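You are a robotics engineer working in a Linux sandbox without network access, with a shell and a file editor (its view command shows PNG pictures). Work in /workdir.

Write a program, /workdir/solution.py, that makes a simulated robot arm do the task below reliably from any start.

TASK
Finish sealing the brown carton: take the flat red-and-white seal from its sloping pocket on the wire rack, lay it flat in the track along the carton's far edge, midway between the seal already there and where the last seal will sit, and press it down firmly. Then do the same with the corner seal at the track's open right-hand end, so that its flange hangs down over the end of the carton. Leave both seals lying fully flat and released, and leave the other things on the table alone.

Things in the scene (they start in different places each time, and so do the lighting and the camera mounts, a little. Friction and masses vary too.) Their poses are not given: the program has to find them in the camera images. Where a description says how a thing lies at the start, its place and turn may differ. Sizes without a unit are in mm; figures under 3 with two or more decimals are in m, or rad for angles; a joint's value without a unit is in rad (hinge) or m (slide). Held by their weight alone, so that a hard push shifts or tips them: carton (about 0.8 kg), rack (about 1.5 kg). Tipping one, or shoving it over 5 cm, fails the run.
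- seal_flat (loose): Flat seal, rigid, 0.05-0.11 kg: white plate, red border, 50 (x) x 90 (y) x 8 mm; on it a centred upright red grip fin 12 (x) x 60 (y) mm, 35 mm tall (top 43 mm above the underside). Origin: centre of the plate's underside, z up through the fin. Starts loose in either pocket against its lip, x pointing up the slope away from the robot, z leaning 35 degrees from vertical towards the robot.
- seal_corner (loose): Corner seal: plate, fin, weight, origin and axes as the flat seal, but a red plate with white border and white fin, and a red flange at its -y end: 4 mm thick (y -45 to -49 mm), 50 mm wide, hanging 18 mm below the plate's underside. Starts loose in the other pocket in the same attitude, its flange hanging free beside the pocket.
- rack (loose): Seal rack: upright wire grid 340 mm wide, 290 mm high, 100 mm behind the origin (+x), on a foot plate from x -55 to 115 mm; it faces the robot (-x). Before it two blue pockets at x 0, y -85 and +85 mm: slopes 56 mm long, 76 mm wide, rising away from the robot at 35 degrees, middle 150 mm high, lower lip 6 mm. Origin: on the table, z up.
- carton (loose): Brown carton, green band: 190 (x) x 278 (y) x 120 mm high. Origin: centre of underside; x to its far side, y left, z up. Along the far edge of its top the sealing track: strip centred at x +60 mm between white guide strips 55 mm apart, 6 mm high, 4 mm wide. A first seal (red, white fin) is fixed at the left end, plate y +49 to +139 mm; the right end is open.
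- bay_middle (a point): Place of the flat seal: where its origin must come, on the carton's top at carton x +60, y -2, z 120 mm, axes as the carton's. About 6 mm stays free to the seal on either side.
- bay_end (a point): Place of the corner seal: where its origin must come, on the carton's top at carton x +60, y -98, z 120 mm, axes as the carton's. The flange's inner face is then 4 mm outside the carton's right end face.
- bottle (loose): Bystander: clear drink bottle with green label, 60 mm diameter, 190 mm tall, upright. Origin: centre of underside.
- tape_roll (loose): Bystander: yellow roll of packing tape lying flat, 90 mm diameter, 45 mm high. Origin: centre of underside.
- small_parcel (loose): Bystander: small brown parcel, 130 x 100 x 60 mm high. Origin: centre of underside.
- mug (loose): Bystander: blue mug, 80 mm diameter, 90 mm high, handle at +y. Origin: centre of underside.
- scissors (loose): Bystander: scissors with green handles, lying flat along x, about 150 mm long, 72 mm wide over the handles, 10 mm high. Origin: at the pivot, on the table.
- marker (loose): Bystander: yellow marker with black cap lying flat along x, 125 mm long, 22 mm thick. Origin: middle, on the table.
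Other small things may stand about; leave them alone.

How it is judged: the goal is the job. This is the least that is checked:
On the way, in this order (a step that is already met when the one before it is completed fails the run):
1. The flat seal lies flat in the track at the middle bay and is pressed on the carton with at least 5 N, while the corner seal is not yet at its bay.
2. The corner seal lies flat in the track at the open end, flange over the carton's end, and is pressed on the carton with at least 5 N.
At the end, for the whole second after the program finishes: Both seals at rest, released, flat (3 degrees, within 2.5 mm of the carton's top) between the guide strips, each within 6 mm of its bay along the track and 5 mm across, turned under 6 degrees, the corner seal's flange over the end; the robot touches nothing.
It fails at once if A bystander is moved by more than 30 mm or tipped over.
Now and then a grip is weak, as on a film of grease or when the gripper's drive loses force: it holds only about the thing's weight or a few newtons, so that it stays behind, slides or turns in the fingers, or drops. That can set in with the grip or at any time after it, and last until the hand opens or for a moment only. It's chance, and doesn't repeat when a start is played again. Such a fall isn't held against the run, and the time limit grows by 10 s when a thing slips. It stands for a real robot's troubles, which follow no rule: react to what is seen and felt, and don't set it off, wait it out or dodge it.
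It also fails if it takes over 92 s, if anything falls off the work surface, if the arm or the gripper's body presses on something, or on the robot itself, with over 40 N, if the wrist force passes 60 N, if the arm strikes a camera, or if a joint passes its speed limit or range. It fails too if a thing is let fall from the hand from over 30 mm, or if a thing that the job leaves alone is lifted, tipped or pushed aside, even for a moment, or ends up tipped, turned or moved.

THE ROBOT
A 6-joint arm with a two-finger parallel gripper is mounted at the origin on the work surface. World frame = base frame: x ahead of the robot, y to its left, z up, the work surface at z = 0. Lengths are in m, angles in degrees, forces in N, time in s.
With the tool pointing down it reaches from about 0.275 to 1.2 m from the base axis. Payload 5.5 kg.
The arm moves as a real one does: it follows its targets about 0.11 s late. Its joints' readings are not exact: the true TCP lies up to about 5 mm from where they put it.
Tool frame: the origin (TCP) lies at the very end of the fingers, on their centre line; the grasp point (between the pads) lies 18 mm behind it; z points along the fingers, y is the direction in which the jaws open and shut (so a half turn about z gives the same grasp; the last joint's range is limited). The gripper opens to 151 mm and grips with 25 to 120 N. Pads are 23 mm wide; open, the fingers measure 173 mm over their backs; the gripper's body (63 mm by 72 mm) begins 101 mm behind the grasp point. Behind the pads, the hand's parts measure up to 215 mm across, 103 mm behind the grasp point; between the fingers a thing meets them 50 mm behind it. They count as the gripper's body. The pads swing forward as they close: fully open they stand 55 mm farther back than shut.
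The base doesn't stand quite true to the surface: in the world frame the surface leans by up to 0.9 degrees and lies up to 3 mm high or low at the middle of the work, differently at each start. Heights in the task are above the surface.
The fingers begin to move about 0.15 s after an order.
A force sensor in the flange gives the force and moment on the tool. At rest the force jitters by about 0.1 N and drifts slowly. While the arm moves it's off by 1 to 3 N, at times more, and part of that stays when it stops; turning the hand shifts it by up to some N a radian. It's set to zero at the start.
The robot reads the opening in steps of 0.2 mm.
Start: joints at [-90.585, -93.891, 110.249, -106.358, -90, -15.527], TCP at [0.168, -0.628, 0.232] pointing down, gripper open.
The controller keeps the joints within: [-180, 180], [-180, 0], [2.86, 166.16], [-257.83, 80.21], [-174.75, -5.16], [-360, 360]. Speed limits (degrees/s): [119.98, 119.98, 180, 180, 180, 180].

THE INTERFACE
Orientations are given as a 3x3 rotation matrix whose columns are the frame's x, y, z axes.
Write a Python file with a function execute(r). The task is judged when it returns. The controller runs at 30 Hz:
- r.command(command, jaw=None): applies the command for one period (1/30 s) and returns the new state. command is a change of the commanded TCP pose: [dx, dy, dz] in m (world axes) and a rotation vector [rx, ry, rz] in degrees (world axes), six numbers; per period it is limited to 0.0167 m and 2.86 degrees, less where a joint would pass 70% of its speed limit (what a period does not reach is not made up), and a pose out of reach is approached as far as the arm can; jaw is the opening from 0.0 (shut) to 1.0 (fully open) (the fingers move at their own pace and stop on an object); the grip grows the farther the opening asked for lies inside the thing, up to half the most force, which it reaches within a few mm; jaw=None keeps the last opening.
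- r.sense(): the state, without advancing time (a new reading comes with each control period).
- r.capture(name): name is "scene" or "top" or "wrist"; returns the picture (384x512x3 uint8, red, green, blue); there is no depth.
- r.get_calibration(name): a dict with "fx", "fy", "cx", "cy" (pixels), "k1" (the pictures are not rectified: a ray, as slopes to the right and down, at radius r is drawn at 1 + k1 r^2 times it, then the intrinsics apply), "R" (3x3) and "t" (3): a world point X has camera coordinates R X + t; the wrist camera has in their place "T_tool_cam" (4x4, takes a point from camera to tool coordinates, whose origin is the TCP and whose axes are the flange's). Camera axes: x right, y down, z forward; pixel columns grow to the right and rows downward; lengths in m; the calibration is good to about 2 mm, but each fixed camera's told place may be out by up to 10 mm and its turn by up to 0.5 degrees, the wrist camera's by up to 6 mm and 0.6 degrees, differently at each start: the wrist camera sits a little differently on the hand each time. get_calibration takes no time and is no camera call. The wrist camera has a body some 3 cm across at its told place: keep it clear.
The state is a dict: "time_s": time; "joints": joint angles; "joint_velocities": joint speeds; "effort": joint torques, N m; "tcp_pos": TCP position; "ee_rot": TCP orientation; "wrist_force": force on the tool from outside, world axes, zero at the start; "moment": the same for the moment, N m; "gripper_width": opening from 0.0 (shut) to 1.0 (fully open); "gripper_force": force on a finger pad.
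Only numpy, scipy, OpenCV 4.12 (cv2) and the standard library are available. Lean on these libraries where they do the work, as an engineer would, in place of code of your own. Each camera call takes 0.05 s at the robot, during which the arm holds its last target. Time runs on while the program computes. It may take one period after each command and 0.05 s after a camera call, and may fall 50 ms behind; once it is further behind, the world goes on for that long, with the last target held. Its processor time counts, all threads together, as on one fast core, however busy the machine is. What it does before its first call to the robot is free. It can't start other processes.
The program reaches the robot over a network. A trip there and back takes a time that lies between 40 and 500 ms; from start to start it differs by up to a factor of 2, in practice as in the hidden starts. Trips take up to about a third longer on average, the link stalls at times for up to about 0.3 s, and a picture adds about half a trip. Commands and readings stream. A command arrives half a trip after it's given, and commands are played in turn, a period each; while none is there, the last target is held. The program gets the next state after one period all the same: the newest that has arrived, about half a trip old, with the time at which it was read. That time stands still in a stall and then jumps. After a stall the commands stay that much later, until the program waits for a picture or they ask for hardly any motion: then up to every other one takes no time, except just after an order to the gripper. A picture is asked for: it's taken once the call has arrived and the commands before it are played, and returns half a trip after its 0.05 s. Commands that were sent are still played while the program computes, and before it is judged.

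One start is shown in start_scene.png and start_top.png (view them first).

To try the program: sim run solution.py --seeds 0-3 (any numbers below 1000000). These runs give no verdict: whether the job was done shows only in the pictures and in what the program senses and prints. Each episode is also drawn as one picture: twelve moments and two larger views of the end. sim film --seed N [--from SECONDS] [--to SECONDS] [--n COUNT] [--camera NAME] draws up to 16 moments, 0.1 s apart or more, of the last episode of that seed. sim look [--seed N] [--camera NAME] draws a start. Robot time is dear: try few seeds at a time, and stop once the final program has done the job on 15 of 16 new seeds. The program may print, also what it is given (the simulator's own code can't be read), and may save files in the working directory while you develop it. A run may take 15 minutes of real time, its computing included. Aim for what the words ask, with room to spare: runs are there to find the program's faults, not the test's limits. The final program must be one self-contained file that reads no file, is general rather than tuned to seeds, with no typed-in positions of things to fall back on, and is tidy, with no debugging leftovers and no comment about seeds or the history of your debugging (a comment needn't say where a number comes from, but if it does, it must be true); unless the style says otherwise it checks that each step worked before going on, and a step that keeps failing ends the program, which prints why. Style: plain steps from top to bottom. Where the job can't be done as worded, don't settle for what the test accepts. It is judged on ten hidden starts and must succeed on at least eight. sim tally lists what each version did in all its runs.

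View /workdir/start_scene.png

View /workdir/start_top.png

```bash
cd /workdir; ls -la; sim --help; sim run --help; sim film --help; sim look --help; nproc; python3 -V
```

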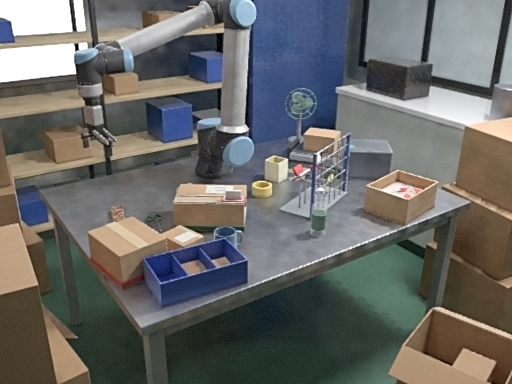

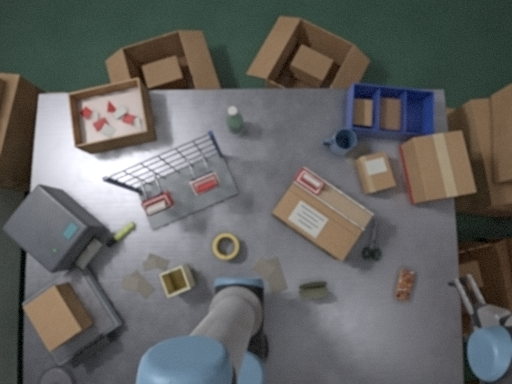

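```text
total 580
drwxr-xr-x  3 agent agent   4096 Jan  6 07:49 .
drwxr-xr-x 23 root  root    4096 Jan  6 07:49 ..
drwxr-xr-x  2 agent agent   4096 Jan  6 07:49 pics
-rw-r--r--  1 agent agent 300163 Jan  1  1970 start_scene.png
-rw-r--r--  1 agent agent 277263 Jan  1  1970 start_top.png
usage: sim [-h] {run,look,film,tally} ...

positional arguments:
  {run,look,film,tally}

options:
  -h, --help            show this help message and exit
usage: sim run [-h] [--seeds SEEDS] [--film] program

positional arguments:
  program

options:
  -h, --help     show this help message and exit
  --seeds SEEDS
  --film
usage: sim film [-h] [--seed SEED] [--from START] [--to STOP] [--n N]
                [--camera CAMERA]

options:
  -h, --help       show this help message and exit
  --seed SEED
  --from START
  --to STOP
  --n N
  --camera CAMERA
usage: sim look [-h] [--seed SEED] [--camera CAMERA]

options:
  -h, --help       show this help message and exit
  --seed SEED
  --camera CAMERA
4
Python 3.13.15
```

```bash
cd /workdir; for s in 0 1 2 3 4 5; do sim look --seed $s --camera top; done; sim look --seed 0 --camera wrist;  sim look --seed 0; ls -la pics; sim tally
```

```text
picture: /workdir/pics/look_1.png
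picture: /workdir/pics/look_2.png
picture: /workdir/pics/look_3.png
picture: /workdir/pics/look_4.png
picture: /workdir/pics/look_5.png
picture: /workdir/pics/look_6.png
picture: /workdir/pics/look_7.png
picture: /workdir/pics/look_8.png
total 2192
drwxr-xr-x 2 agent agent   4096 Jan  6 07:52 .
drwxr-xr-x 3 agent agent   4096 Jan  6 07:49 ..
-rw-r--r-- 1 agent agent 277342 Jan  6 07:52 look_1.png
-rw-r--r-- 1 agent agent 270413 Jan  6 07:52 look_2.png
-rw-r--r-- 1 agent agent 275746 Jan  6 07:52 look_3.png
-rw-r--r-- 1 agent agent 276911 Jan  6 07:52 look_4.png
-rw-r--r-- 1 agent agent 276307 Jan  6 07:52 look_5.png
-rw-r--r-- 1 agent agent 278290 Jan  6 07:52 look_6.png
-rw-r--r-- 1 agent agent 273513 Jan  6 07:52 look_7.png
-rw-r--r-- 1 agent agent 293449 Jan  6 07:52 look_8.png
no runs yet
```

```bash
cd /workdir; python3 -c "
import cv2,numpy as np
im=[cv2.imread(f'pics/look_{i}.png') for i in range(1,9)]
print([i.shape for i in im])
cv2.imwrite('m.png',np.vstack([np.hstack(im[0:3]),np.hstack(im[3:6]),np.hstack([im[6],im[7],im[7]*0])]))
"
```

View /workdir/m.png

```text
[(384, 512, 3), (384, 512, 3), (384, 512, 3), (384, 512, 3), (384, 512, 3), (384, 512, 3), (384, 512, 3), (384, 512, 3)]
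```

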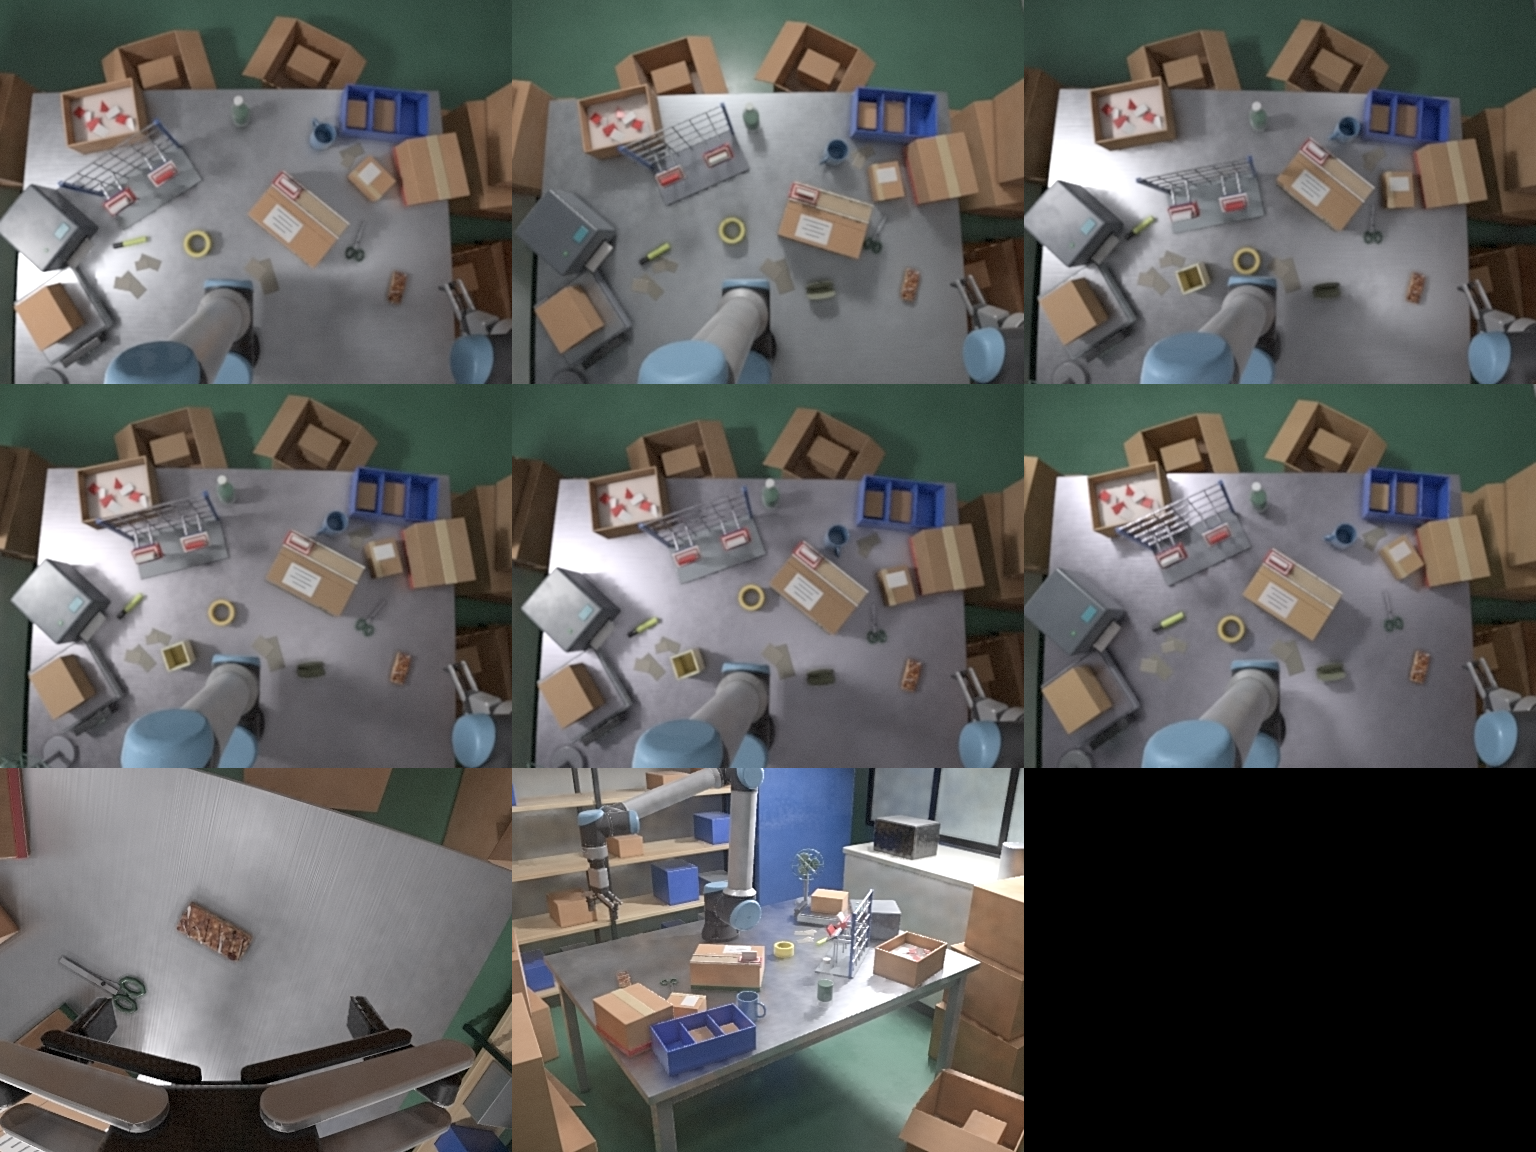

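```bash
cd /workdir; mkdir -p d; cat > p0.py <<'E'
import numpy as np, cv2, pickle, time
np.set_printoptions(precision=4, suppress=True)
def execute(r):
    print(r.sense())
    for n in ('top','scene','wrist'):
        print(n, r.get_calibration(n))
    d={n:(r.get_calibration(n), r.capture(n)) for n in ('top','scene','wrist')}
    print(r.sense()['time_s'])
    pickle.dump(d,open('d/p0.pkl','wb'))
    for i in range(40):
        s=r.command([0,0,0.003,0,0,0],0.3)
        print(round(s['time_s'],3),s['tcp_pos'],s['gripper_width'],s['wrist_force'])
    cv2.imwrite('d/p0w.png',r.capture('wrist')[...,::-1])
E
sim run p0.py --seeds 0; ls d pics
```

```text
seed 0: ran (3.46 s)
  peaks (forces smoothed over 0.04 s; joint_speed as a share of its limit): {'wrist_N': 1.33, 'joint_speed': 0.05}
  printed:
    {'time_s': 0.0, 'joints': array([ -90.5848,  -93.8907,  110.2489, -106.3581,  -90.0001,  -15.5277]), 'joint_velocities': array([ 0.0958, -0.0493, -0.1803, -0.0883, -0.1521, -0.0156]), 'effort': array([ -0.2462, -39.6835, -47.2975,  -4.5537,   0.0117,   0.0062]), 'tcp_pos': array([ 0.1676, -0.628 ,  0.232 ]), 'ee_rot': array([[ 0.2579, -0.9662, -0.    ],
           [-0.9662, -0.2579,  0.    ],
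           [-0.    ,  0.    , -1.    ]]), 'wrist_force': array([0., 0., 0.]), 'moment': array([-0.0001, -0.0009,  0.0005]), 'gripper_force': 0.0, 'gripper_width': 0.9994827586206897}
    top {'fx': 342.5089016862829, 'fy': 342.5089016862829, 'cx': 258.8005717345096, 'cy': 190.48775019438642, 'k1': -0.07352681415077052, 'R': array([[-0.0102, -0.9999, -0.0067],
           [-0.9925,  0.0109, -0.122 ],
           [ 0.1221,  0.0054, -0.9925]]), 't': array([-0.0871,  0.5608,  1.1881])}
    scene {'fx': 523.5754653094624, 'fy': 523.5754653094624, 'cx': 257.2981867989342, 'cy': 189.47703357933307, 'k1': -0.04213092564598182, 'R': array([[ 0.5816,  0.8134,  0.011 ],
           [ 0.3348, -0.227 , -0.9145],
           [-0.7414,  0.5356, -0.4044]]), 't': array([-0.254 , -0.0844,  2.6355])}
    wrist {'fx': 298.15248596492086, 'fy': 298.15248596492086, 'cx': 252.93492902946946, 'cy': 188.9321455837176, 'k1': -0.0535423322522269, 'T_tool_cam': array([[-0.0003, -0.9313, -0.3642,  0.099 ],
           [ 1.    ,  0.0002, -0.0014,  0.0169],
           [ 0.0014, -0.3642,  0.9313, -0.224 ],
           [ 0.    ,  0.    ,  0.    ,  1.    ]])}
    0.5583
    0.583 [ 0.1676 -0.628   0.232 ] 0.9994827586206897 [-0.0723  0.0982 -0.0921]
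    0.608 [ 0.1676 -0.628   0.232 ] 0.9994827586206897 [0.0873 0.0521 0.2074]
    0.658 [ 0.1676 -0.628   0.232 ] 0.9994827586206897 [-0.104  -0.0208  0.0139]
    0.675 [ 0.1676 -0.628   0.232 ] 0.9994827586206897 [-0.0753 -0.0733  0.0196]
    0.717 [ 0.1676 -0.6279  0.2325] 0.9994827586206897 [-0.2729 -0.0486 -1.8625]
    0.717 [ 0.1676 -0.6279  0.2325] 0.9994827586206897 [-0.2729 -0.0486 -1.8625]
    0.775 [ 0.1676 -0.6278  0.2353] 0.9994827586206897 [-0.8623  0.277  -0.6219]
    0.808 [ 0.1676 -0.6278  0.2376] 0.9921551724137931 [-0.6179 -0.3685 -0.7135]
    0.858 [ 0.1676 -0.628   0.2412] 0.958448275862069 [ 0.3247 -1.0242  0.6596]
    0.892 [ 0.1676 -0.6281  0.2432] 0.9335344827586208 [-0.2743 -0.3299 -1.2852]
    0.917 [ 0.1676 -0.628   0.2448] 0.9130172413793104 [-0.1477 -0.1327 -1.6252]
    0.942 [ 0.1676 -0.628   0.2466] 0.8910344827586208 [-0.3691 -0.6332 -1.2984]
    0.983 [ 0.1676 -0.6279  0.25  ] 0.8500000000000002 [-0.379  -0.1348 -1.1435]
    1.025 [ 0.1676 -0.628   0.2536] 0.8060344827586208 [ 1.062   0.6024 -0.5099]
    1.05 [ 0.1676 -0.628   0.2558] 0.7781896551724138 [-0.1623  0.1062 -0.3928]
    1.092 [ 0.1676 -0.628   0.2596] 0.726896551724138 [-0.2192  0.1093 -0.3211]
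    1.108 [ 0.1676 -0.628   0.2611] 0.7063793103448277 [ 0.066   0.399  -0.6529]
    1.158 [ 0.1676 -0.628   0.2656] 0.6404310344827586 [ 0.0907  0.0478 -0.3132]
    1.175 [ 0.1676 -0.6281  0.2671] 0.6169827586206897 [ 0.0189 -0.3868 -0.3505]
    1.217 [ 0.1676 -0.6281  0.2708] 0.5612931034482759 [ 0.6221  0.2706 -1.1906]
    1.25 [ 0.1676 -0.6281  0.2738] 0.5246551724137932 [-0.3259 -0.039  -0.4447]
    1.283 [ 0.1676 -0.6281  0.2768] 0.48948275862068974 [-0.7067  0.111  -0.2589]
    1.308 [ 0.1676 -0.6281  0.2791] 0.4631034482758621 [-1.0996  0.4219 -0.7565]
    1.333 [ 0.1676 -0.6281  0.2813] 0.43672413793103454 [-0.8252  0.2333 -0.6747]
    1.375 [ 0.1676 -0.6281  0.2851] 0.3927586206896552 [-0.1564  0.7407 -1.3252]
    1.408 [ 0.1676 -0.6281  0.2881] 0.35758620689655174 [-0.0903  0.8216 -0.8983]
    1.45 [ 0.1676 -0.6281  0.2918] 0.31215517241379315 [-0.1214 -0.5799 -0.5354]
    1.467 [ 0.1676 -0.6281  0.2933] 0.30336206896551726 [ 0.0088  0.0939 -0.546 ]
    1.525 [ 0.1676 -0.6281  0.2986] 0.30043103448275865 [-0.5228  0.3912 -0.0061]
    1.558 [ 0.1676 -0.6281  0.3016] 0.30043103448275865 [-0.6892  0.439  -0.2852]
    1.575 [ 0.1676 -0.6281  0.3031] 0.30043103448275865 [-0.4133  0.383  -0.3277]
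    1.625 [ 0.1676 -0.6281  0.3076] 0.30043103448275865 [0.0916 0.6392 0.3187]
    1.658 [ 0.1676 -0.6281  0.3106] 0.30043103448275865 [ 0.2215  0.2696 -0.1444]
    1.683 [ 0.1676 -0.6281  0.3128] 0.30043103448275865 [-0.4171  0.1396 -0.4998]
    1.717 [ 0.1676 -0.6281  0.3158] 0.30043103448275865 [ 0.3021  0.9125 -0.5036]
    1.758 [ 0.1676 -0.6281  0.3196] 0.30043103448275865 [-0.1717  0.4114 -1.0179]
    1.792 [ 0.1676 -0.6281  0.3226] 0.30043103448275865 [-0.6186  0.4319 -0.6549]
    1.817 [ 0.1676 -0.6281  0.3248] 0.30043103448275865 [-0.0967  0.1923 -0.8565]
    1.858 [ 0.1676 -0.6281  0.3286] 0.30043103448275865 [ 0.3675 -0.5285 -0.5162]
    1.883 [ 0.1676 -0.6281  0.3308] 0.30043103448275865 [ 0.2399  0.0065 -0.6174]
seed 0 drawn, picture: /workdir/pics/film_1_0.png
1 run
d:
p0.pkl
p0w.png

pics:
film_1_0.png
look_1.png
look_2.png
look_3.png
look_4.png
look_5.png
look_6.png
look_7.png
look_8.png
```

View /workdir/pics/film_1_0.png

View /workdir/d/p0w.png

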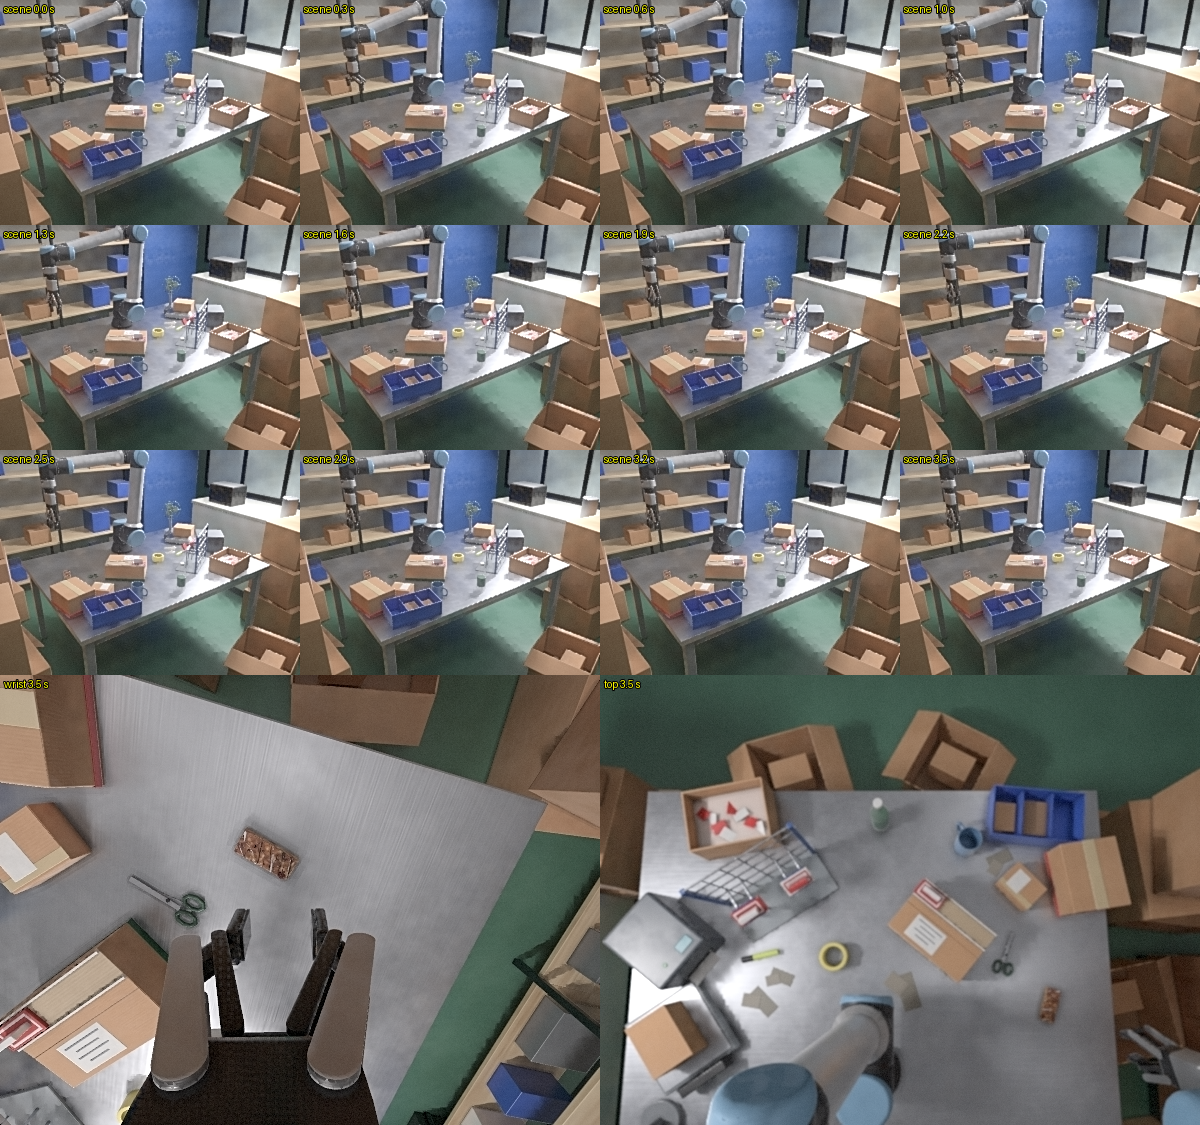

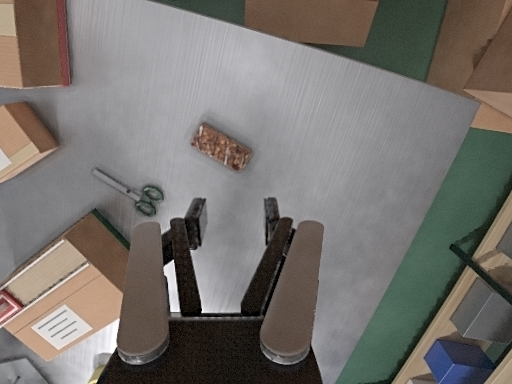

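```bash
cd /workdir; python3 -c "
import cv2,numpy as np
im=[cv2.resize(cv2.imread(f'pics/look_{i}.png')[70:280,60:400],None,fx=2.4,fy=2.4,interpolation=cv2.INTER_CUBIC) for i in range(1,7)]
cv2.imwrite('m.png',np.vstack([np.hstack(im[0:2]),np.hstack(im[2:4]),np.hstack(im[4:6])]))
"
```

View /workdir/m.png

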